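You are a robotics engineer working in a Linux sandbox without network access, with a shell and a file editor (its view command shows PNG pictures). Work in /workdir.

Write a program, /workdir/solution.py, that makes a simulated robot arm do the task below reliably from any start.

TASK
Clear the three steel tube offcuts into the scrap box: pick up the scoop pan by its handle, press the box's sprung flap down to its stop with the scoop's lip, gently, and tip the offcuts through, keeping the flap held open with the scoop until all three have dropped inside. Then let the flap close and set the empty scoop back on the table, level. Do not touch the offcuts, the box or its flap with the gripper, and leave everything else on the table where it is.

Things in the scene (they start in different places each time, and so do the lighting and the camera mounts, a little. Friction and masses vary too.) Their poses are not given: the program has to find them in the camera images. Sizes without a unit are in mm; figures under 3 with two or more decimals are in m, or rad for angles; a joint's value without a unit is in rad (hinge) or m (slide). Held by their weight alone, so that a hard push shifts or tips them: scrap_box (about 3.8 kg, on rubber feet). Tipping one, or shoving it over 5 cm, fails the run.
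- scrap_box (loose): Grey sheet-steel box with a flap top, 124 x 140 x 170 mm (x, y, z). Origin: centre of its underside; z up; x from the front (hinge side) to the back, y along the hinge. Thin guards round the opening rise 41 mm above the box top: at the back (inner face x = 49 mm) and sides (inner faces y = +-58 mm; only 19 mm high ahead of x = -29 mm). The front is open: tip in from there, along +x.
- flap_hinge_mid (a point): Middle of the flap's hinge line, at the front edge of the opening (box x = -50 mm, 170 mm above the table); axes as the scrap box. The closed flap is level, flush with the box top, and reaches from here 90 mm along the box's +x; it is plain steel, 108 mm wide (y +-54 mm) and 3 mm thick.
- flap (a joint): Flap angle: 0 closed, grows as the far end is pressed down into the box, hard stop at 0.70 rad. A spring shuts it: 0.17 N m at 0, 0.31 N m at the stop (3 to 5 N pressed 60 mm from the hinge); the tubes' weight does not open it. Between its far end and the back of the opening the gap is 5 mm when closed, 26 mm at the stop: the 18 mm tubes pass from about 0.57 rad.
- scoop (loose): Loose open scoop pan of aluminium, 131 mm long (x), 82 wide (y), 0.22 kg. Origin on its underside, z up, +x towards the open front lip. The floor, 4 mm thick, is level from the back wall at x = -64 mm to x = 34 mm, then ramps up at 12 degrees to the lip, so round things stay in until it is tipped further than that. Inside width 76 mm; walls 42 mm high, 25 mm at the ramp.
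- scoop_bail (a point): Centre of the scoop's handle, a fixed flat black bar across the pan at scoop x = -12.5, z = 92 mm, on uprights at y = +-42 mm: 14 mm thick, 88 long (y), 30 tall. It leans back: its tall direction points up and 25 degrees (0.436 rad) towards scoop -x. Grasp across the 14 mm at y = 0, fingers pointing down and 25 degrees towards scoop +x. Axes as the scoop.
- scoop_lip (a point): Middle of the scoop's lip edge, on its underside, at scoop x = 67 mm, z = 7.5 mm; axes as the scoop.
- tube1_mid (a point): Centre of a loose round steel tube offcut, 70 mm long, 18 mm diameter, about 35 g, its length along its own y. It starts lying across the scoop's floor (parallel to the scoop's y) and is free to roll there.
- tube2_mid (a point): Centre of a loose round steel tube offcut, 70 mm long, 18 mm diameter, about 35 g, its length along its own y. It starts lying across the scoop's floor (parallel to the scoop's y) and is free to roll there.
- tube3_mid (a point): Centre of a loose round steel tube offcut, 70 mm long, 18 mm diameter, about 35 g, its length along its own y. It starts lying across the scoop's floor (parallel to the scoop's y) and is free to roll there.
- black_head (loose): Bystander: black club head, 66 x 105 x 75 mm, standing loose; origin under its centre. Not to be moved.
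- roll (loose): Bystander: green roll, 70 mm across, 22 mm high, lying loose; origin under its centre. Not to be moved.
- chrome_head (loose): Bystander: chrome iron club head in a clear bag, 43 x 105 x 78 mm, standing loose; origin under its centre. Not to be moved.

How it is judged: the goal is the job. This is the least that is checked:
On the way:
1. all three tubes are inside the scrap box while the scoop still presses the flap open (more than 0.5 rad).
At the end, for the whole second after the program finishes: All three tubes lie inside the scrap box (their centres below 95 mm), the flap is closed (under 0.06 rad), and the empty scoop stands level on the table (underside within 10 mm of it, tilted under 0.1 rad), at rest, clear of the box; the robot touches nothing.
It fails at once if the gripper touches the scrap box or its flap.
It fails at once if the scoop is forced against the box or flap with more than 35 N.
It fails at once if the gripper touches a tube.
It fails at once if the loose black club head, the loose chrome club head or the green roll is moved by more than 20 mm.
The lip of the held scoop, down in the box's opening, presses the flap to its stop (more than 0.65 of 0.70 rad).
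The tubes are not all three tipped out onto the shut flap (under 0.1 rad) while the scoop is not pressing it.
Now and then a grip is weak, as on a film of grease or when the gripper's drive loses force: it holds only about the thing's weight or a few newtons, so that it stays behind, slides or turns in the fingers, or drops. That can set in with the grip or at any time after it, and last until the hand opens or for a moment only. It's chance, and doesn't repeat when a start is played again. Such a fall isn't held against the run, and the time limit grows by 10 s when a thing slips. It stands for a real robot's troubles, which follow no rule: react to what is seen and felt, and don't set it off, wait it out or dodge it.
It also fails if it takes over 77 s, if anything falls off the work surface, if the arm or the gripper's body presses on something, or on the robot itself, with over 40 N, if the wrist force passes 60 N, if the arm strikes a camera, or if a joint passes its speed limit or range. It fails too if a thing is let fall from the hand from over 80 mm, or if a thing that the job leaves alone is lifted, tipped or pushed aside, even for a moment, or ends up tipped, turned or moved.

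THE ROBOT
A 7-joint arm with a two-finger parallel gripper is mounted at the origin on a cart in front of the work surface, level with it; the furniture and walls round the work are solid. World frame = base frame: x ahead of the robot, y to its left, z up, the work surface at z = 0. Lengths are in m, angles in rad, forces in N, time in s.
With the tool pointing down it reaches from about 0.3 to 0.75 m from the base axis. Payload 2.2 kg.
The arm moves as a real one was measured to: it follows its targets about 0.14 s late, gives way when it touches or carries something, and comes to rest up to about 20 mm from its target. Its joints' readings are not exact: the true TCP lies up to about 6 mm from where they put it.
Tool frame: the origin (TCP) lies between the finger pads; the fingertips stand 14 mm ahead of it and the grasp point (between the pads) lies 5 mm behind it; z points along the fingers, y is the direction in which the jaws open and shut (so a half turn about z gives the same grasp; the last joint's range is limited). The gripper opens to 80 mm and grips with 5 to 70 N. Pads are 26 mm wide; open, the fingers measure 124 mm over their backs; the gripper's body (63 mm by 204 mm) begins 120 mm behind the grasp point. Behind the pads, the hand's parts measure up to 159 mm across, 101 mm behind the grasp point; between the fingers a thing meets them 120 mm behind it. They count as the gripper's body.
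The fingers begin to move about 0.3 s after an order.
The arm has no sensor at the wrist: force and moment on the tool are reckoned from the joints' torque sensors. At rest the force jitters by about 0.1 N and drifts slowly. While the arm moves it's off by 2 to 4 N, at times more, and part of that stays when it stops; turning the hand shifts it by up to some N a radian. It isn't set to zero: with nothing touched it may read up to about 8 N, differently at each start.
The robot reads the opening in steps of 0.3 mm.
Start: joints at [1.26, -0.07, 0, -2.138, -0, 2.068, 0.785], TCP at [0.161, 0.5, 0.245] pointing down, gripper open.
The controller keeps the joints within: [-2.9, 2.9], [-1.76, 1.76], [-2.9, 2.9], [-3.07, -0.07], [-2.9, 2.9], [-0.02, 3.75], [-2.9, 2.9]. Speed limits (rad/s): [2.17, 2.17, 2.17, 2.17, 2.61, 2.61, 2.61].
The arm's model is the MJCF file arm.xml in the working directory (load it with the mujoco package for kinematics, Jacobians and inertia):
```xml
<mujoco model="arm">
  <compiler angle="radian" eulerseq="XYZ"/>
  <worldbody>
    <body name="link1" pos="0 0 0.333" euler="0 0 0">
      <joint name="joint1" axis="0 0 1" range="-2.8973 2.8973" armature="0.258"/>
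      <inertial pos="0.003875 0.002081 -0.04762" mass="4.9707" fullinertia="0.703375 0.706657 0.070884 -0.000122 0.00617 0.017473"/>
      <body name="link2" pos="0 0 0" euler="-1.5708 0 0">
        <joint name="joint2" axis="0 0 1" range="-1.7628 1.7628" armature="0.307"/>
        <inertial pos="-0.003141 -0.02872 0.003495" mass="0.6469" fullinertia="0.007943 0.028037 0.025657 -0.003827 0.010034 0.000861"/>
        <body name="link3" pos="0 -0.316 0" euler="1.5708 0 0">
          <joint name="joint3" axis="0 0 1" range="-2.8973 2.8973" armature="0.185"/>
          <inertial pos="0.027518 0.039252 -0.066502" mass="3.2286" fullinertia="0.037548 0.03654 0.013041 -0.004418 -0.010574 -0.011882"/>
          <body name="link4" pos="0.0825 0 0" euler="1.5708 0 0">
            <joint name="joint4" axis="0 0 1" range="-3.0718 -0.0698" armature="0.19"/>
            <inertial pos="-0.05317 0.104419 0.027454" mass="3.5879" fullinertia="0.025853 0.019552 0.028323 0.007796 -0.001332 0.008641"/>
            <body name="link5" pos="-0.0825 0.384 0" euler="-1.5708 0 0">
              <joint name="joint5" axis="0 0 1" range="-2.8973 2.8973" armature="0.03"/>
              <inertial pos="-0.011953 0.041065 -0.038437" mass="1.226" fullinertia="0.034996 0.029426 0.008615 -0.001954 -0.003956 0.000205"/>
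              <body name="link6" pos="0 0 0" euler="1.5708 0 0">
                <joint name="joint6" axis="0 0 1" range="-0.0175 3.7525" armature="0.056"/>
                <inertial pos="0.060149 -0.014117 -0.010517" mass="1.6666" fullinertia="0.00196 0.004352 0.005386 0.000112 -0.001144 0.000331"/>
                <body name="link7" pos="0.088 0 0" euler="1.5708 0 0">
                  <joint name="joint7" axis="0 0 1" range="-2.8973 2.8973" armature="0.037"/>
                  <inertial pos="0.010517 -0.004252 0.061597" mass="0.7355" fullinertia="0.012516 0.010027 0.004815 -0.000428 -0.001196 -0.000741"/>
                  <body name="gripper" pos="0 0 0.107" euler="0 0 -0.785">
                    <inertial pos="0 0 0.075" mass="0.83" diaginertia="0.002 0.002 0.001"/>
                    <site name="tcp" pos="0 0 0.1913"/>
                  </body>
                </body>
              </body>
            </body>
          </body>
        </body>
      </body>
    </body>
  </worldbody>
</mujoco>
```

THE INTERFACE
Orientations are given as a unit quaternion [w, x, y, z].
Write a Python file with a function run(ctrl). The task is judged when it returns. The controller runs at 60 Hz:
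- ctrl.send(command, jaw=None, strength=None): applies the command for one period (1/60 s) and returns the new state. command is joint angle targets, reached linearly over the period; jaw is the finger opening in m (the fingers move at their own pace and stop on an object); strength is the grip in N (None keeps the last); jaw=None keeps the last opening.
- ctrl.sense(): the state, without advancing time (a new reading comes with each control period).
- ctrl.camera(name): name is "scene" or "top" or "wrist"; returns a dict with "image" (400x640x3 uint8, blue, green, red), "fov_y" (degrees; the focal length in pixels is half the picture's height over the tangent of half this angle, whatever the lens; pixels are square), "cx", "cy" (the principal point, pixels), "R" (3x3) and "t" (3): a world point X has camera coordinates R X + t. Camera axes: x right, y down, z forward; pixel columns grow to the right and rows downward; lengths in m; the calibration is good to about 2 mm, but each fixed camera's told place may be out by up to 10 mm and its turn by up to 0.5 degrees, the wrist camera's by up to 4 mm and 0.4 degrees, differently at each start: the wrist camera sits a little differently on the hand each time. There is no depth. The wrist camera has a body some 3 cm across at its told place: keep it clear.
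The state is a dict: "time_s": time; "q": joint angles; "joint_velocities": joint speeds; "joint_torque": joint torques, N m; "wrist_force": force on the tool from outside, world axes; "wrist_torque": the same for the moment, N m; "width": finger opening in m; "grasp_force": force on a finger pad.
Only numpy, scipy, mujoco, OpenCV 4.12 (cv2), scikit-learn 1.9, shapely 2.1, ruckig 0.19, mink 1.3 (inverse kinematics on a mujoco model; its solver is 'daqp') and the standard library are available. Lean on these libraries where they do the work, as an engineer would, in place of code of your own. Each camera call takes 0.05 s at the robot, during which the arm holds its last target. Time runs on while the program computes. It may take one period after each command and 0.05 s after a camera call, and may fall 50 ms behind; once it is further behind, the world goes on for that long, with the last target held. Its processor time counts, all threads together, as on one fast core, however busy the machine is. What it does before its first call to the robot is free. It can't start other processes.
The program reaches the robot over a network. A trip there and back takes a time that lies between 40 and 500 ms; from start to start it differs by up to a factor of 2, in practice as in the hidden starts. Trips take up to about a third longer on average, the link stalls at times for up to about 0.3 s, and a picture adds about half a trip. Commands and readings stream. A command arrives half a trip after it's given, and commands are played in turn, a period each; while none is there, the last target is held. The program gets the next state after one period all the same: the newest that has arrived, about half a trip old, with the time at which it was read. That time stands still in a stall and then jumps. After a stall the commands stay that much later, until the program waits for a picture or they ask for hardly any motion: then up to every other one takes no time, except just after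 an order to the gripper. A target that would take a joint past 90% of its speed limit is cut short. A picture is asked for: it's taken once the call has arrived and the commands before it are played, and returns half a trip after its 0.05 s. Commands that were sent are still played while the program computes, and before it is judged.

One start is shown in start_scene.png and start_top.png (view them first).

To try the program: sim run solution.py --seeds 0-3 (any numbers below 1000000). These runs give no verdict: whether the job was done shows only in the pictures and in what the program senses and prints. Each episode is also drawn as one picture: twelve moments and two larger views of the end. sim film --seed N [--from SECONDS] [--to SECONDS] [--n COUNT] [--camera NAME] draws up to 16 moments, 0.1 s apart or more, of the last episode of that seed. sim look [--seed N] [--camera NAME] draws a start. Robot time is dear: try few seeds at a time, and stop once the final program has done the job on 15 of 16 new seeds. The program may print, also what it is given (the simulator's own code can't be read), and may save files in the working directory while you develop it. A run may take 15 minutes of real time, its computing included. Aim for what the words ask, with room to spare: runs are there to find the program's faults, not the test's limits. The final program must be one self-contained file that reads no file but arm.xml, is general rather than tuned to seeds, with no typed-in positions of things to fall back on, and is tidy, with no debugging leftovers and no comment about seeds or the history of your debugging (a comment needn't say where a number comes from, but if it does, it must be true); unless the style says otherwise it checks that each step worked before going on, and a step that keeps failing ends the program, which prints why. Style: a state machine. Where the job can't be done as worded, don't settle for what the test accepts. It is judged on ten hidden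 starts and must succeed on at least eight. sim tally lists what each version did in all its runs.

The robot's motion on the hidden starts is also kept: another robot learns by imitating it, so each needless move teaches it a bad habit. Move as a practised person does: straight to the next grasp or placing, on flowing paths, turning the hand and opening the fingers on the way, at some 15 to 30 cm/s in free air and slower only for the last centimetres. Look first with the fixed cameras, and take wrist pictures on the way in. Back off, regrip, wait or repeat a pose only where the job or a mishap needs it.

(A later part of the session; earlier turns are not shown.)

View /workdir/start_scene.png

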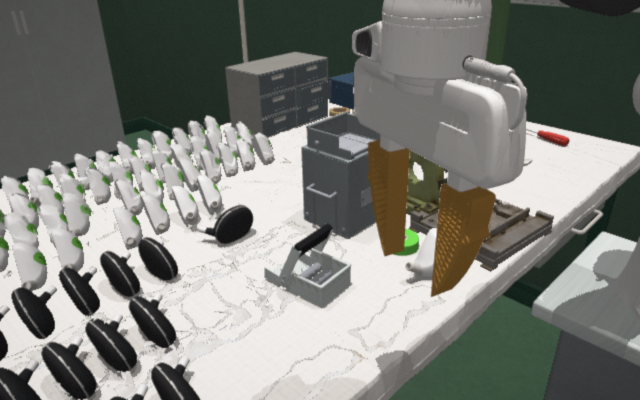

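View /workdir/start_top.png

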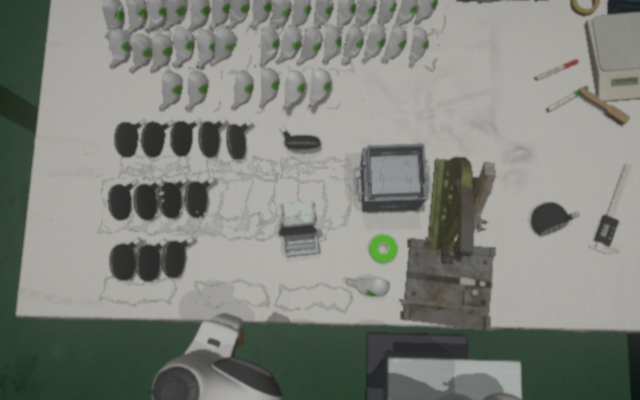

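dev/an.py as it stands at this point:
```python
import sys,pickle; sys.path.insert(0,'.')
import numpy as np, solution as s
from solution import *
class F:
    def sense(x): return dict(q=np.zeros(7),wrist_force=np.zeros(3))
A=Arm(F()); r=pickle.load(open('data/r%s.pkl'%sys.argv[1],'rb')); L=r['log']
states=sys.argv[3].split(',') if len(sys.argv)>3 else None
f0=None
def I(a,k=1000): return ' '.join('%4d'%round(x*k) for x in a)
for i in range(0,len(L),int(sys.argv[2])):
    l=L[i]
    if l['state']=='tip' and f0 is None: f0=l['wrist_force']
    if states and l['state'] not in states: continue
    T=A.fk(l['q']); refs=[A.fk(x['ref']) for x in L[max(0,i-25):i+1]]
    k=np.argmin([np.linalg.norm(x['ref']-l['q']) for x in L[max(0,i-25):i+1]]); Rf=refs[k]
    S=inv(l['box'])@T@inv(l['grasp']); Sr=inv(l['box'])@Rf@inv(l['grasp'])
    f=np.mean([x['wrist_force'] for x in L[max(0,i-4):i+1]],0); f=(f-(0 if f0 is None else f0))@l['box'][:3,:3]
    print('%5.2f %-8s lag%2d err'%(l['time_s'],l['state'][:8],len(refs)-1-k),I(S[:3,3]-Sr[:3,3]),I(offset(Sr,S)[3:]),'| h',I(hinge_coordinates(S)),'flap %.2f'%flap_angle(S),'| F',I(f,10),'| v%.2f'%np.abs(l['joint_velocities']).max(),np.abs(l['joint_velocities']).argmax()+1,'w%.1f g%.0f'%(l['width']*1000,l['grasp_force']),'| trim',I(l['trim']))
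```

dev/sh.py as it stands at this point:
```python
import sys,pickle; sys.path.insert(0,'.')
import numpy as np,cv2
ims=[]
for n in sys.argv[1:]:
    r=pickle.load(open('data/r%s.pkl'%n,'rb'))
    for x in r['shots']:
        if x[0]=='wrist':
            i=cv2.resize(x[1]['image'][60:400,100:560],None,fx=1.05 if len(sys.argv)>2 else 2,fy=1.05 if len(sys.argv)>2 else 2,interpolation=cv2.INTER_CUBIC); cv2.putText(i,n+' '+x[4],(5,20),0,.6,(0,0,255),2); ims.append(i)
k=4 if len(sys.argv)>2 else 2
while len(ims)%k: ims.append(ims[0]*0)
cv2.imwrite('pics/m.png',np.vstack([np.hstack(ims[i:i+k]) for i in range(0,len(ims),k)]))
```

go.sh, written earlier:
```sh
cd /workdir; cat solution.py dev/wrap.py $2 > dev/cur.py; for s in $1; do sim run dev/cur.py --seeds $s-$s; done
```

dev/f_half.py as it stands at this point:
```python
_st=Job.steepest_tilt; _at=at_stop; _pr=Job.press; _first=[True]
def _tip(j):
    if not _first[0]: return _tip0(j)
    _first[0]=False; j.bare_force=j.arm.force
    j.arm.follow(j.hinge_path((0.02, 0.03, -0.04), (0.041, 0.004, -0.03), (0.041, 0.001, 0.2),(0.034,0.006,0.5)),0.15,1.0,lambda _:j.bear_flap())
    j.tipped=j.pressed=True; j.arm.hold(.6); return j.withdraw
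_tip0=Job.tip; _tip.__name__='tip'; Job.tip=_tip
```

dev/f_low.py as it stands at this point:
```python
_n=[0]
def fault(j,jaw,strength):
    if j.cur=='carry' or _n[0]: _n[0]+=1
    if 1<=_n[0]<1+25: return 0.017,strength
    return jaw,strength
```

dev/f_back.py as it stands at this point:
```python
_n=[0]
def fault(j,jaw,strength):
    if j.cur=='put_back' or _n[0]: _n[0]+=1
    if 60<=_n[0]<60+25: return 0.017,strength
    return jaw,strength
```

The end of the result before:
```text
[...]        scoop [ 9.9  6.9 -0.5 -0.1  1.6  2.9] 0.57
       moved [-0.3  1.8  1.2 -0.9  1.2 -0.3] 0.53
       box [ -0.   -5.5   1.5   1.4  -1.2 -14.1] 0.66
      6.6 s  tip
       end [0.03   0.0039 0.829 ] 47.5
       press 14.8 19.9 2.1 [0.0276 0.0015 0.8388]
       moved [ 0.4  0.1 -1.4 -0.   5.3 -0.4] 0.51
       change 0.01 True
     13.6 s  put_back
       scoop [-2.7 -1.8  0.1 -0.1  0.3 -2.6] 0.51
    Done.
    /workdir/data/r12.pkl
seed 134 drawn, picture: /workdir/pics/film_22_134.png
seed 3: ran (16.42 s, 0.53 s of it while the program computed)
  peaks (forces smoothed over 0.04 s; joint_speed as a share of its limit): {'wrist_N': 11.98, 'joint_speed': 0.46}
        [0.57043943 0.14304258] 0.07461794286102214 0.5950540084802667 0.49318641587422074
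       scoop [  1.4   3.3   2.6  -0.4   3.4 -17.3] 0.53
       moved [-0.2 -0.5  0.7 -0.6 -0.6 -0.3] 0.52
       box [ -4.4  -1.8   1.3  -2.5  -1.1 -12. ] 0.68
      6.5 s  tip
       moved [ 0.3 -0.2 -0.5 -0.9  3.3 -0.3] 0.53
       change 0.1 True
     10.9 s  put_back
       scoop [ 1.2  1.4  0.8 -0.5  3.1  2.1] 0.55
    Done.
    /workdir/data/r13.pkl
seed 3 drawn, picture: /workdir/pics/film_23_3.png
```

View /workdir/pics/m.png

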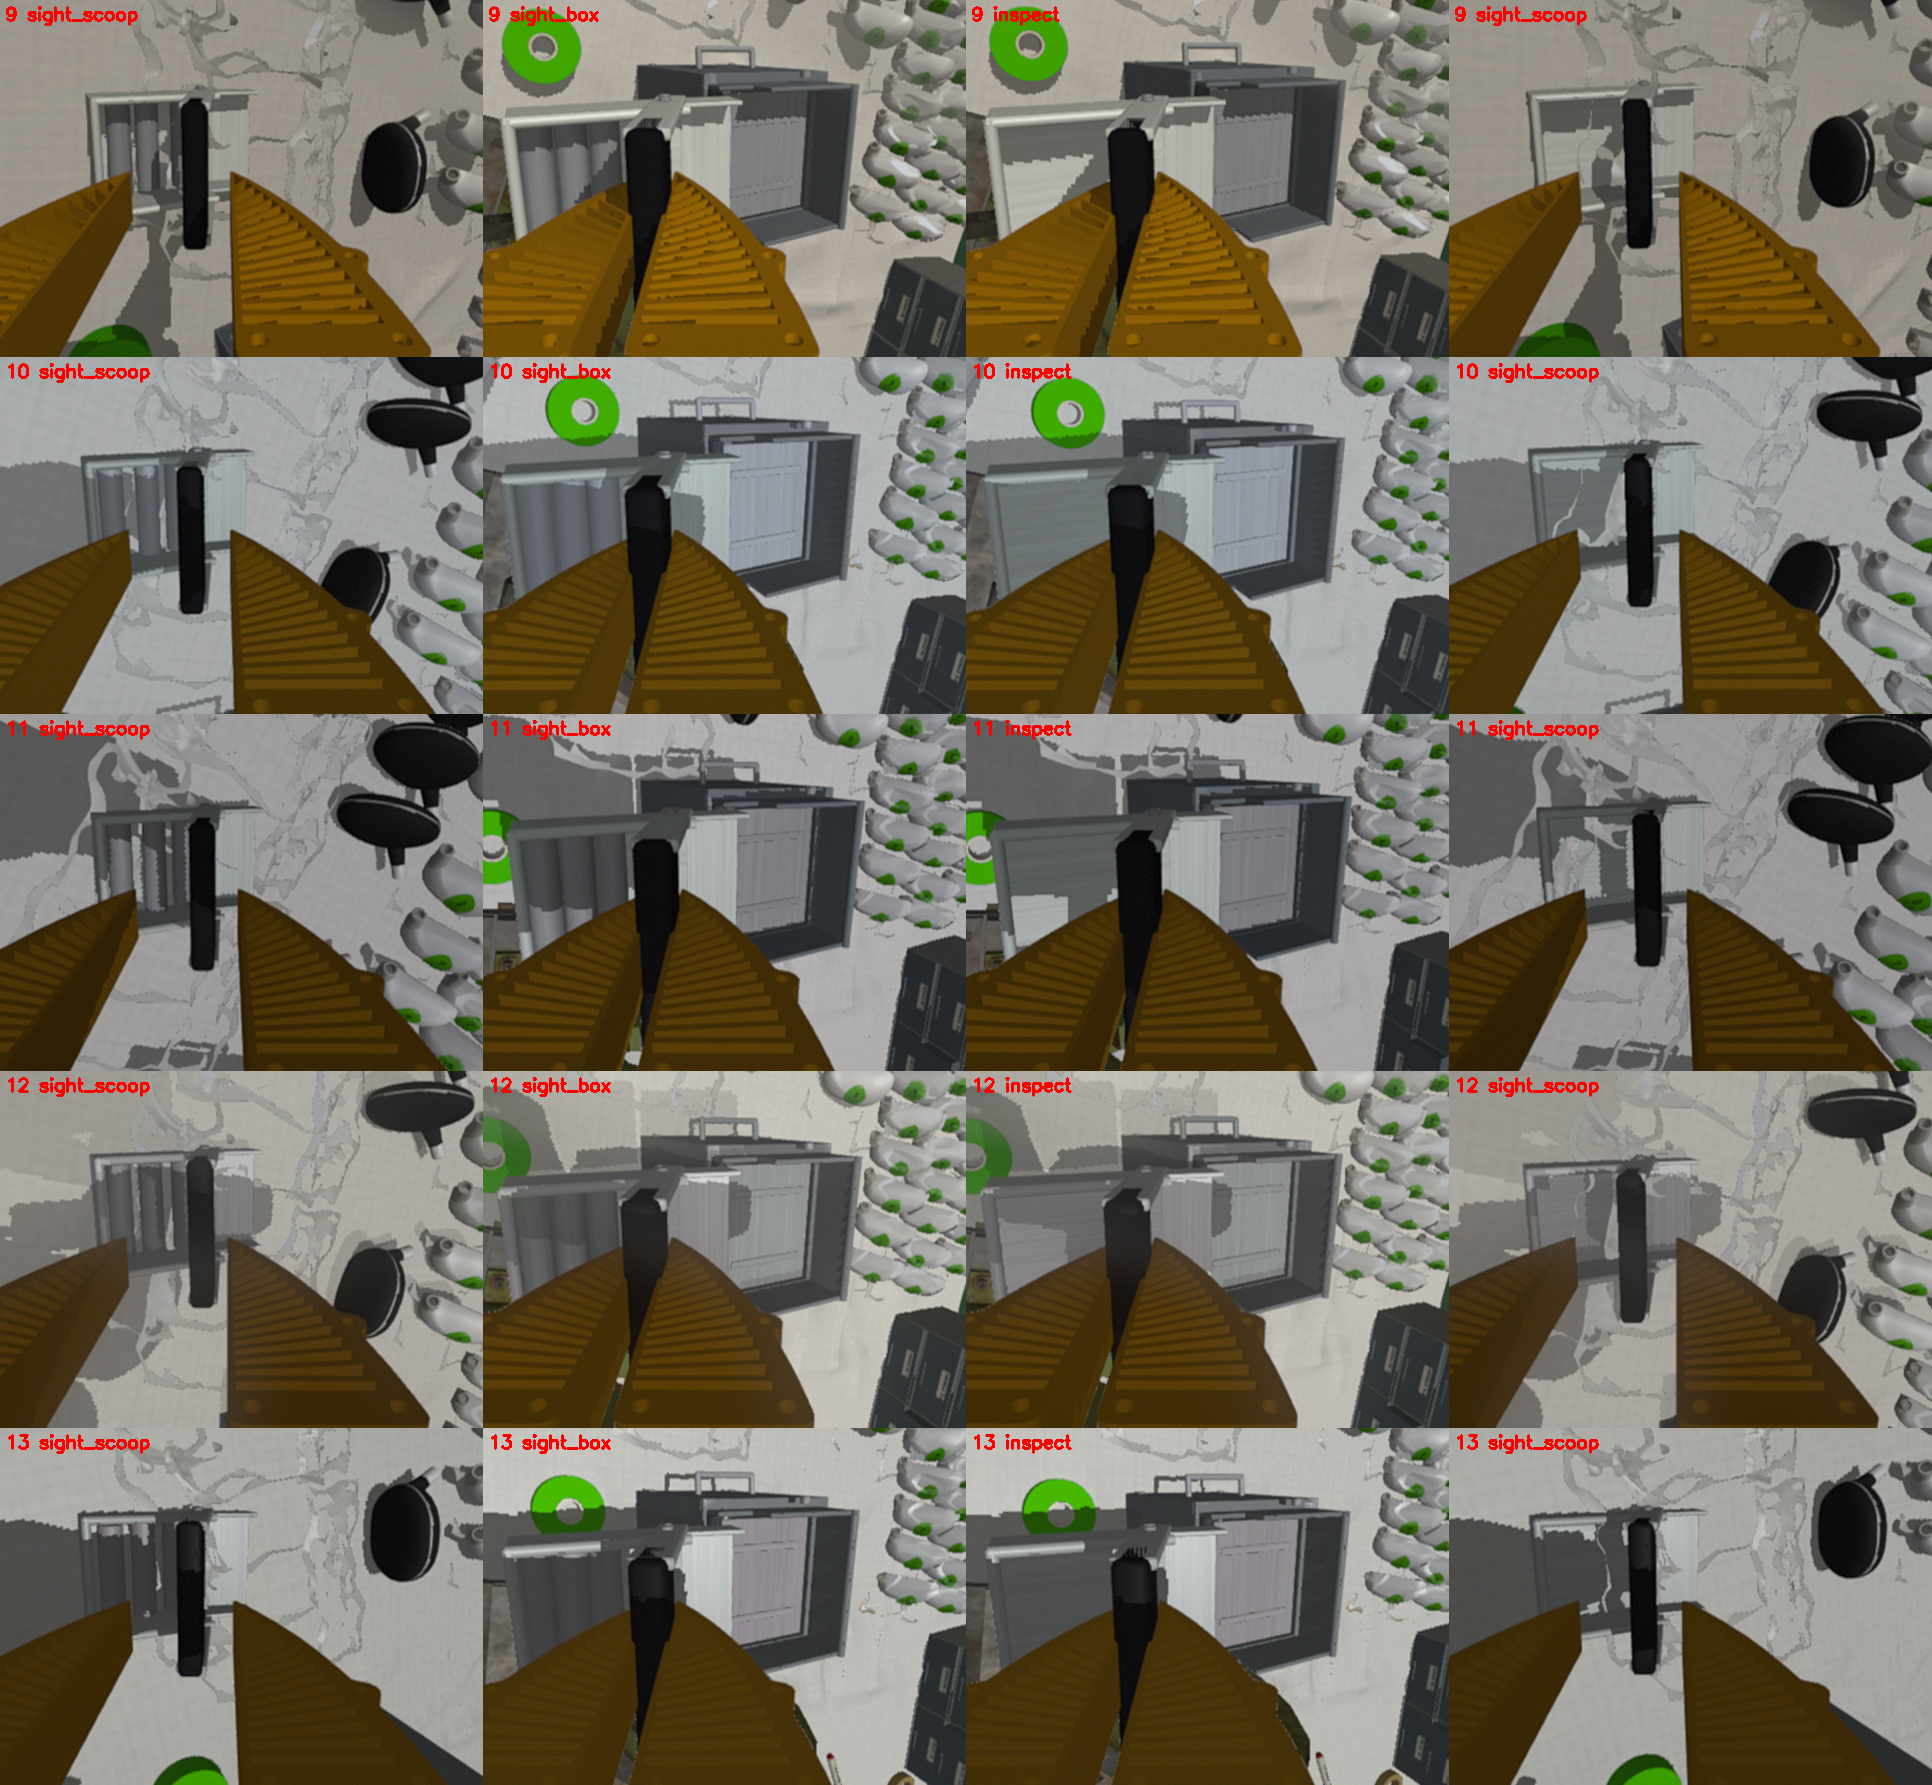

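```bash
cd /workdir; sim film --seed 3 --from 7.6 --to 9.8 --n 16 --camera wrist; sim film --seed 134 --from 7.7 --to 9.6 --n 16 --camera wrist; python dev/an.py 13 4 tip,withdraw | cut -c1-135
```

```text
picture: /workdir/pics/part_1_3.png
picture: /workdir/pics/part_2_134.png
 6.60 tip      lag 0 err    1   -2   -1   -2    1   -2 | h  -45   38  -39 flap 0.00 | F    1   -3   -2 | v0.00 3 w11.6 g65 | trim   -1 
 6.67 tip      lag 0 err    0   -2   -1   -2    1   -2 | h  -45   38  -39 flap 0.00 | F    1    0   -1 | v0.00 7 w11.6 g65 | trim    0 
 6.72 tip      lag 0 err   -1   -1   -1   -1    1   -2 | h  -45   38  -39 flap 0.00 | F    0    0    0 | v0.01 3 w11.6 g65 | trim    1 
 6.79 tip      lag 3 err   -1   -1   -1   -1    0   -2 | h  -45   38  -39 flap 0.00 | F   -1    2   -1 | v0.03 3 w11.6 g65 | trim    2 
 6.87 tip      lag 6 err   -1   -1   -1    1   -1   -2 | h  -44   38  -40 flap 0.00 | F   -8    3   -4 | v0.10 7 w11.6 g65 | trim    2 
 6.93 tip      lag 7 err   -1   -1    0    3   -2   -1 | h  -42   39  -42 flap 0.00 | F  -16    2   -6 | v0.16 7 w11.6 g65 | trim    2 
 6.99 tip      lag 8 err    0   -2    1    4   -4    0 | h  -38   39  -44 flap 0.00 | F  -24   -3   -8 | v0.20 7 w11.6 g65 | trim    3 
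 7.06 tip      lag 8 err    0   -2    2    4   -6    0 | h  -32   39  -45 flap 0.00 | F  -26  -16   -6 | v0.31 2 w11.6 g65 | trim    3 
 7.13 tip      lag 8 err    2   -2    2    4   -7    0 | h  -23   39  -46 flap 0.00 | F  -25  -24   -8 | v0.45 2 w11.6 g65 | trim    4 
 7.19 tip      lag 8 err    2   -2    3    3   -7    0 | h  -15   37  -46 flap 0.00 | F  -21  -24  -12 | v0.55 2 w11.6 g65 | trim    5 
 7.27 tip      lag 7 err    2   -1    3    2   -7    0 | h   -3   35  -45 flap 0.00 | F  -11  -24  -10 | v0.62 2 w11.6 g65 | trim    5 
 7.32 tip      lag 8 err    2    0    3    2   -6    0 | h    4   32  -43 flap 0.00 | F  -21  -22  -12 | v0.62 2 w11.6 g65 | trim    5 
 7.32 tip      lag12 err    2    0    3    2   -6    0 | h    4   32  -43 flap 0.00 | F  -23  -18  -15 | v0.62 2 w11.6 g65 | trim    5 
 7.47 tip      lag 6 err    0    2    2    1   -4    1 | h   24   23  -29 flap 0.00 | F  -17  -17  -14 | v0.53 2 w11.6 g65 | trim    5 
 7.53 tip      lag 8 err    2    3    0    1   -3    1 | h   29   19  -22 flap 0.00 | F  -10  -21  -17 | v0.46 2 w11.6 g65 | trim    4 
 7.60 tip      lag 9 err    4    4   -1    2   -5    1 | h   35   14  -10 flap 0.00 | F   -9  -23  -10 | v0.46 2 w11.6 g65 | trim    3 
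 7.66 tip      lag10 err    3    4   -1    3   -9    2 | h   38   10    9 flap 0.00 | F  -11  -19   -6 | v0.51 4 w11.6 g65 | trim    3 
 7.72 tip      lag11 err    1    4   -2    3    3    3 | h   39    5   51 flap 0.00 | F  -15  -15  -10 | v0.91 6 w11.6 g65 | trim    2 
 7.79 tip      lag11 err   -1    4   -1    3    8    4 | h   38    3  104 flap 0.01 | F  -19  -15  -16 | v1.08 6 w11.6 g65 | trim    1 
 7.86 tip      lag10 err   -1    4    2    3   -5    5 | h   38    5  153 flap 0.01 | F  -19  -16   12 | v1.14 6 w11.6 g65 | trim    0 
 7.93 tip      lag10 err   -2    3    4    2    4    5 | h   36    6  212 flap 0.04 | F   -4  -16   22 | v1.11 6 w11.6 g65 | trim   -1 
 7.99 tip      lag10 err   -4    2    3    1    1    5 | h   34    5  258 flap 0.11 | F   -5  -11   33 | v1.02 6 w11.6 g65 | trim   -1 
 8.06 tip      lag10 err   -4    2    2    0    2    5 | h   33    5  307 flap 0.17 | F   -3  -11   48 | v0.98 6 w11.6 g65 | trim   -2 
 8.12 tip      lag10 err   -4    2    2    0    1    5 | h   33    4  353 flap 0.22 | F    0  -15   46 | v0.94 6 w11.6 g65 | trim   -2 
 8.19 tip      lag10 err   -4    1    1    0    5    4 | h   32    3  399 flap 0.29 | F    1  -18   35 | v0.87 4 w11.6 g65 | trim   -2 
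 8.26 tip      lag10 err   -4    1    0    0    7    3 | h   32    3  438 flap 0.33 | F    4  -17   42 | v0.76 4 w11.6 g65 | trim   -3 
 8.32 tip      lag 9 err   -3    1   -1    0    3    2 | h   32    4  468 flap 0.36 | F    4  -14   56 | v0.59 4 w11.6 g65 | trim   -3 
 8.39 tip      lag 9 err   -2    1    0    1    6    1 | h   32    4  489 flap 0.36 | F    8  -18   58 | v0.40 4 w11.6 g65 | trim   -3 
 8.46 tip      lag 6 err   -2    1    0    1    4    0 | h   32    5  501 flap 0.36 | F    7  -17   52 | v0.21 4 w11.6 g65 | trim   -4 
 8.53 tip      lag 2 err   -2    1    0    1    7    0 | h   32    5  507 flap 0.35 | F    5  -13   47 | v0.03 6 w11.6 g65 | trim   -4 
 8.59 tip      lag 6 err   -2    1    0    1    7    0 | h   32    5  507 flap 0.35 | F    4  -10   40 | v0.00 6 w11.6 g65 | trim   -4 
 8.67 tip      lag10 err   -2    1    0    1    7    0 | h   32    5  507 flap 0.35 | F    2   -9   39 | v0.00 4 w11.6 g65 | trim   -4 
 8.72 tip      lag14 err   -2    1    0    1    7    0 | h   32    5  507 flap 0.35 | F    1   -8   40 | v0.00 7 w11.6 g65 | trim   -4 
 8.79 tip      lag18 err   -2    1    0    1    7    0 | h   32    5  507 flap 0.35 | F    2   -6   41 | v0.00 1 w11.6 g65 | trim   -4 
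 8.87 tip      lag22 err   -2    1    0    1    7    0 | h   32    5  507 flap 0.35 | F    1   -6   39 | v0.00 6 w11.6 g65 | trim   -4 
 8.93 tip      lag25 err   -2    1    0    1    7   -1 | h   32    5  507 flap 0.35 | F    1   -6   39 | v0.01 1 w11.6 g65 | trim   -5 
 9.00 tip      lag25 err   -2    1    0    1    7   -1 | h   32    5  507 flap 0.35 | F    2   -5   39 | v0.00 1 w11.6 g65 | trim   -5 
 9.06 tip      lag25 err   -2    1    0    1    7   -1 | h   32    5  507 flap 0.35 | F    2   -5   38 | v0.01 1 w11.6 g65 | trim   -5 
 9.13 withdraw lag25 err   -2    0    0    2    7   -1 | h   32    5  507 flap 0.35 | F    2   -4   37 | v0.00 1 w11.6 g65 | trim   -5 
 9.19 withdraw lag25 err   -2    0    0    2    7   -1 | h   32    5  507 flap 0.35 | F    2   -4   37 | v0.01 1 w11.6 g65 | trim   -5 
 9.26 withdraw lag25 err   -2    0    0    2    7   -1 | h   32    5  507 flap 0.35 | F    0   -4   38 | v0.00 7 w11.6 g65 | trim   -4 
 9.33 withdraw lag25 err   -2    0    0    1    7   -1 | h   32    5  507 flap 0.35 | F    0   -3   39 | v0.00 1 w11.6 g65 | trim   -4 
 9.40 withdraw lag25 err   -2    0    0    2    7    0 | h   33    5  507 flap 0.35 | F    0   -3   41 | v0.05 6 w11.6 g65 | trim   -4 
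 9.47 withdraw lag15 err   -1    0   -1    3    3    0 | h   34    5  500 flap 0.35 | F   -2  -10   50 | v0.23 6 w11.6 g65 | trim   -4 
 9.53 withdraw lag13 err    0    0   -2    4    0    1 | h   35    5  485 flap 0.33 | F    3  -10   45 | v0.42 6 w11.6 g65 | trim   -4 
 9.59 withdraw lag12 err    2   -1   -4    2    2    2 | h   36    6  463 flap 0.29 | F    9   -6   28 | v0.58 4 w11.6 g65 | trim   -4 
 9.67 withdraw lag11 err    2   -3   -6   -2    2    2 | h   35    7  426 flap 0.22 | F   16  -10    6 | v0.79 4 w11.6 g65 | trim   -3 
 9.72 withdraw lag11 err    3   -3   -7   -4    3    2 | h   34   10  390 flap 0.14 | F   21  -16   -2 | v0.90 4 w11.6 g65 | trim   -2 
 9.80 withdraw lag10 err    5   -3   -6   -5   -1    2 | h   31   16  334 flap 0.00 | F   19  -20  -13 | v0.96 4 w11.6 g65 | trim   -2 
 9.86 withdraw lag11 err    5   -3   -2   -5  -11    2 | h   26   22  291 flap 0.00 | F   15  -17  -18 | v1.00 2 w11.6 g65 | trim   -1 
 9.93 withdraw lag10 err    5   -2    1   -5   -4    3 | h   19   28  245 flap 0.00 | F    8  -19   -6 | v1.00 2 w11.6 g65 | trim   -1 
 9.99 withdraw lag10 err    4   -1    4   -4   -7    3 | h   12   34  201 flap 0.00 | F    9  -17    3 | v0.99 4 w11.6 g65 | trim    0 
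10.06 withdraw lag10 err    2   -1    5   -3   -9    3 | h    5   38  161 flap 0.00 | F    9   -9   -2 | v0.98 4 w11.6 g65 | trim    0 
10.13 withdraw lag 9 err    2   -1    6   -2   -5    3 | h   -4   41  119 flap 0.00 | F    8  -14   -5 | v0.96 4 w11.6 g65 | trim    0 
10.19 withdraw lag10 err    1   -1    6   -1   -9    3 | h  -10   43   89 flap 0.00 | F    8  -20    4 | v0.95 4 w11.6 g65 | trim    0 
10.27 withdraw lag 9 err    1   -1    5    0   -4    2 | h  -19   44   52 flap 0.00 | F    8  -29   -3 | v0.92 4 w11.6 g65 | trim    0 
10.32 withdraw lag10 err    0   -2    4    0   -8    2 | h  -26   44   26 flap 0.00 | F    4  -31   -2 | v0.85 4 w11.6 g65 | trim    0 
10.40 withdraw lag 9 err    0   -2    3    1   -5    1 | h  -35   43   -2 flap 0.00 | F   -6  -24   -8 | v0.70 4 w11.6 g65 | trim    0 
10.47 withdraw lag 8 err    0   -2    1    2   -2    1 | h  -42   42  -20 flap 0.00 | F  -18  -17   -6 | v0.52 4 w11.6 g65 | trim    0 
10.53 withdraw lag 7 err   -1   -2    0    2    0    1 | h  -48   40  -32 flap 0.00 | F  -17  -19    1 | v0.38 7 w11.6 g65 | trim    0 
10.59 withdraw lag 4 err   -2   -1   -1    3    2    2 | h  -51   39  -37 flap 0.00 | F  -10  -13   -3 | v0.26 7 w11.6 g65 | trim    1 
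10.66 withdraw lag 0 err   -3    1   -3    2    0    2 | h  -53   37  -40 flap 0.00 | F   -7  -15   -5 | v0.12 7 w11.6 g65 | trim    0
```

View /workdir/pics/part_1_3.png

View /workdir/pics/part_2_134.png

View /workdir/pics/film_23_3.png

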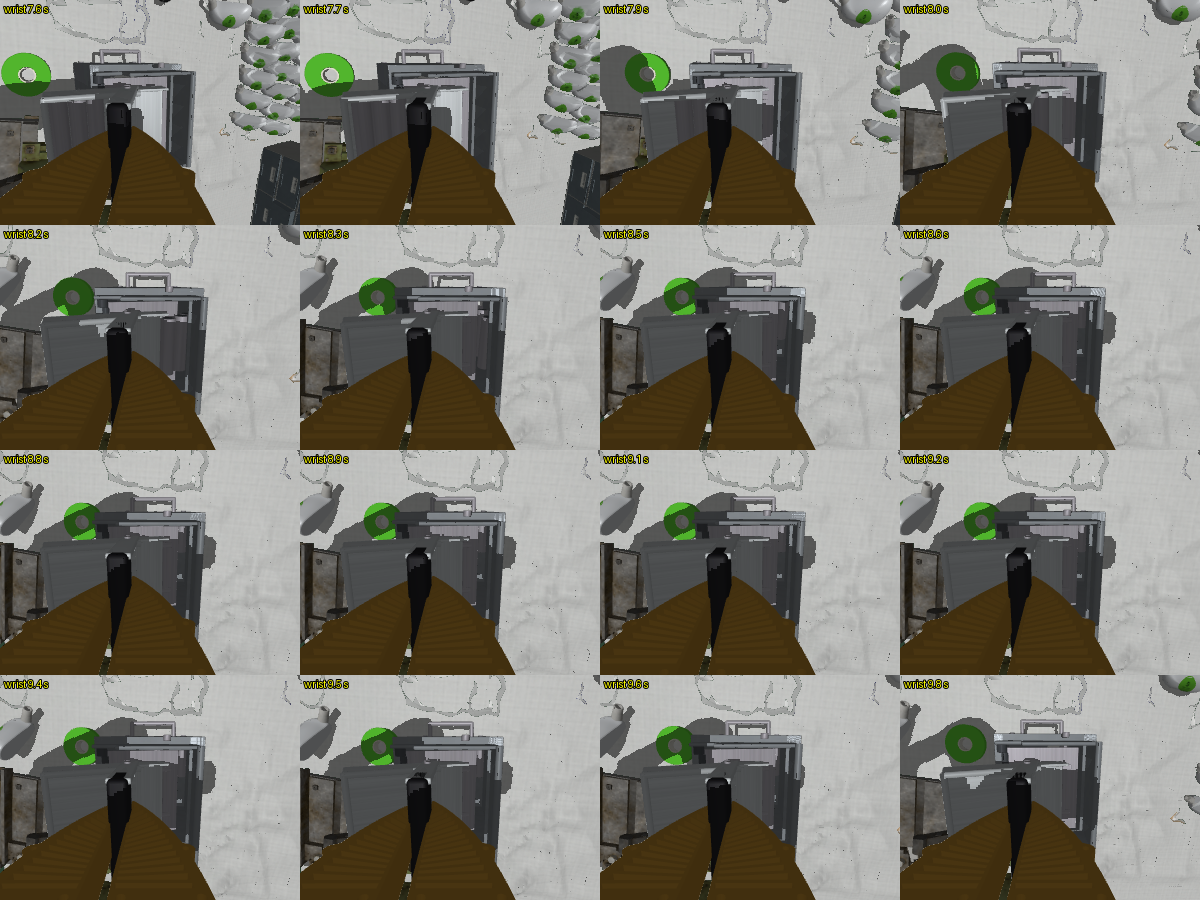

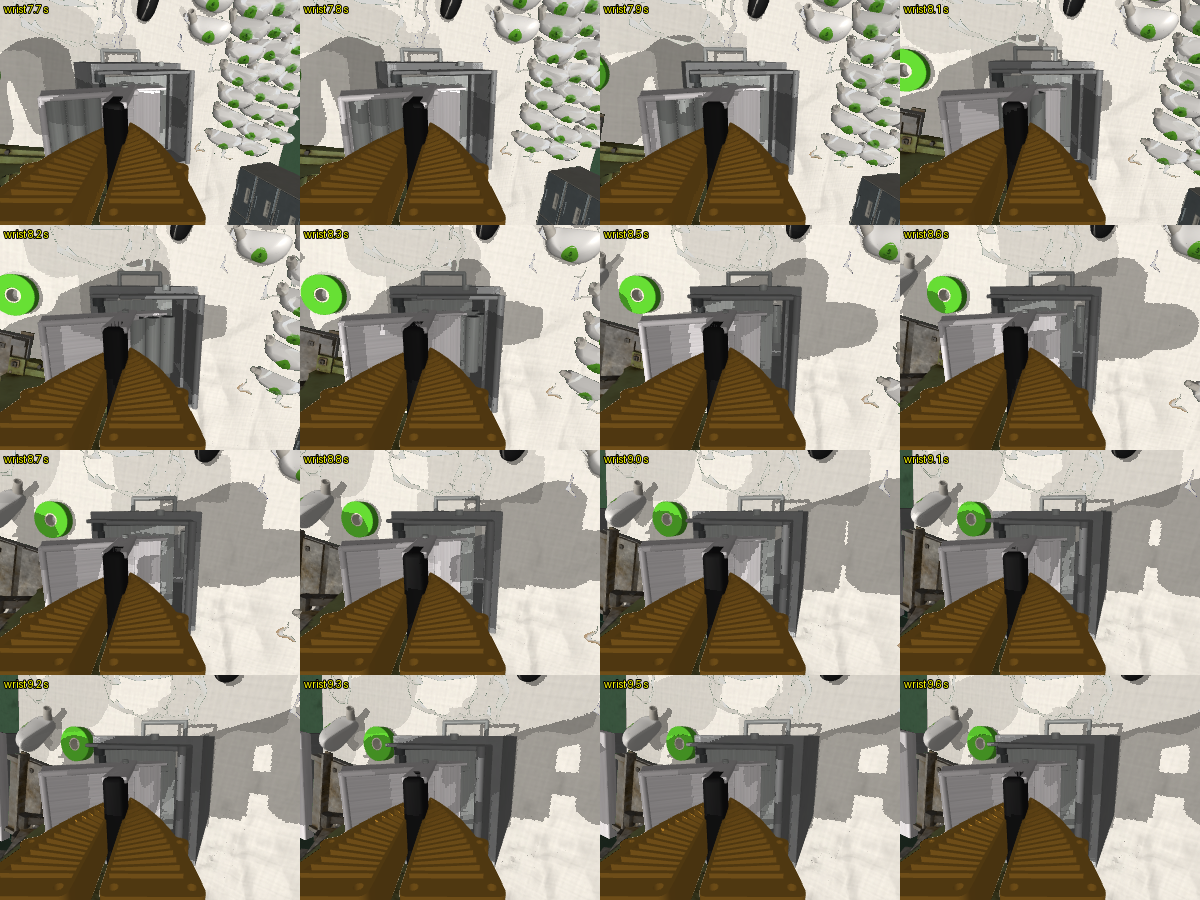

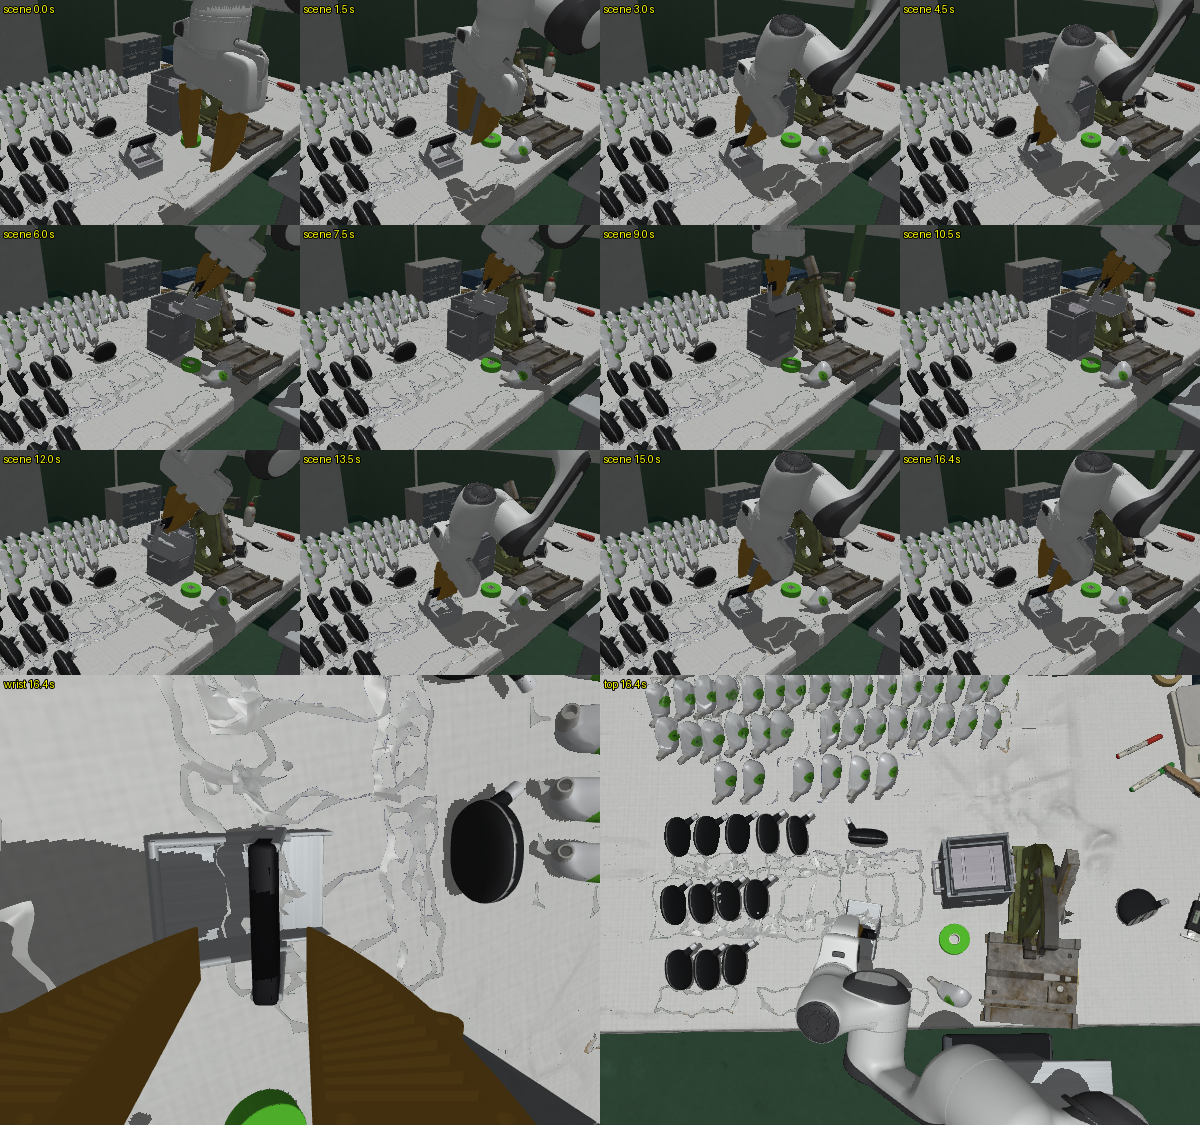

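```bash
cd /workdir; sed -i 's/(0.041, 0.004, -0.03), (0.041, 0.001, 0.2),(0.034,0.006,0.5)/(0.036, 0.008, -0.03), (0.034, 0.008, 0.1),(0.03,0.008,0.3)/' dev/f_half.py
sed -i 's/25 0.017//; s/1<=_n\[0\]<1+25: return 0.017/1<=_n[0]<1+40: return 0.022/' dev/f_low.py; sed -i 's/60<=_n\[0\]<60+25: return 0.017/50<=_n[0]<50+25: return 0.024/' dev/f_back.py
F='^ *[0-9.]* s  \(appr\|withd\|sight\|let\|insp\)\|printed\|1 run'
bash go.sh 4 dev/f_half.py | grep -v "$F"; bash go.sh 8 dev/f_low.py | grep -v "$F"; bash go.sh 9 dev/f_back.py | grep -v "$F"; python dev/sh.py 14 15 16
```

View /workdir/pics/m.png

```text
seed 4: ran (21.69 s, 0.45 s of it while the program computed)
  peaks (forces smoothed over 0.04 s; joint_speed as a share of its limit): {'wrist_N': 16.48, 'joint_speed': 0.54}
      0.0 s  survey
        [0.62066289 0.16809005] -0.18854387460794064 0.5982642618811683 0.4781705422059007
       scoop [ 7.9  1.4 -0.4 -1.6  0.3 -5.1] 0.57
      2.5 s  grip
      4.2 s  carry
       moved [-0.2 -0.6  0.3 -0.8  0.7  0.2] 0.6
       box [ 2.5 -4.7  0.9 -2.9 -0.7  1.8] 0.67
      6.4 s  tip
       moved [ 0.2 -0.  -1.6 -0.5  1.7  0.4] 0.6
       change 0.63 True
     10.2 s  tip
       end [0.0288 0.0045 0.8552] 49.0
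     12.7 s  press
       press 15.3 22.7 5.6 [ 0.0278 -0.0013  0.8746]
       moved [ 0.3  0.1 -0.2 -0.4  1.8  0.2] 0.6
       change 0.0 True
     16.5 s  put_back
       scoop [-1.1 -3.1 -0.  -1.3  0.1  1.5] 0.58
    Done.
    /workdir/data/r14.pkl
seed 4 drawn, picture: /workdir/pics/film_24_4.png
seed 8: ran (28.3 s, 0.4 s of it while the program computed)
  peaks (forces smoothed over 0.04 s; joint_speed as a share of its limit): {'wrist_N': 11.15, 'joint_speed': 0.54}
      0.0 s  survey
        [0.59010751 0.19243378] 0.17556006769134466 0.6609345105097973 0.44433088756066735
       scoop [-3.6  4.6 -0.1 -1.8 -2.3  4.9] 0.55
      2.8 s  grip
      4.5 s  carry
      4.9 s  slipped
      5.0 s  put_back
       moved [ -5.3  -3.2 -31.3   0.1  25.2  -0.2] 0.47
      5.9 s  slipped
       scoop [ 23.6   2.1   2.7  -0.9  -1.4 -11.4] 0.62
      7.1 s  grip
      8.9 s  carry
      9.0 s  slipped
      9.1 s  put_back
       moved [-0.3  0.6 -0.5 -0.3  8.3 -0.1] 0.59
       scoop [ 2.3 -0.6  0.3 -1.2  0.8 -5.4] 0.66
     11.7 s  grip
     13.4 s  carry
       moved [-0.3  0.7  0.1 -0.6 -0.9 -0.7] 0.59
       box [ -0.6  -1.3   3.   -1.6  -2.7 -14. ] 0.66
     15.8 s  tip
       end [0.026  0.0057 0.9163] 52.50000000000001
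     18.8 s  press
       press 9.8 13.4 2.9 [0.021  0.0016 0.9334]
       moved [-0.2 -0.7  1.3  1.   7.4 -0.4] 0.57
       change 0.01 True
     22.8 s  put_back
       scoop [ 2.  -0.6  2.2 -1.   0.7  0.5] 0.59
    Done.
    /workdir/data/r15.pkl
seed 8 drawn, picture: /workdir/pics/film_25_8.png
seed 9: ran (22.06 s, 0.78 s of it while the program computed)
  peaks (forces smoothed over 0.04 s; joint_speed as a share of its limit): {'wrist_N': 16.61, 'joint_speed': 0.54}
      0.0 s  survey
        [0.62291996 0.15283657] 0.16662494461409283 0.6495171900134877 0.46203134485858033
       scoop [-0.1 -2.   2.5  0.   1.1  7. ] 0.48
      2.7 s  grip
      4.3 s  carry
       moved [ 0.1 -2.3  1.7 -0.5 -1.1 -0.4] 0.55
       box [ 1.2 -1.8  2.8  1.  -0.6 -2.3] 0.59
      6.9 s  tip
       end [0.0288 0.0045 0.8552] 49.0
      9.9 s  press
       press 15.3 17.5 3.3 [2.590e-02 7.000e-04 8.686e-01]
       moved [ 0.1 -0.2 -1.5 -0.1  2.2  0.3] 0.56
       change 0.02 True
     13.8 s  put_back
     15.0 s  slipped
     15.1 s  put_back
     15.6 s  slipped
     15.8 s  stand_clear
     17.7 s  survey
        [0.62286012 0.15276479] 0.1670704232495756 0.6392699518952765 0.4216689123912566
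       scoop [ -1.7  -3.8   2.2   0.8   1.4 -26.5] 0.49
    Done.
    /workdir/data/r16.pkl
seed 9 drawn, picture: /workdir/pics/film_26_9.png
```

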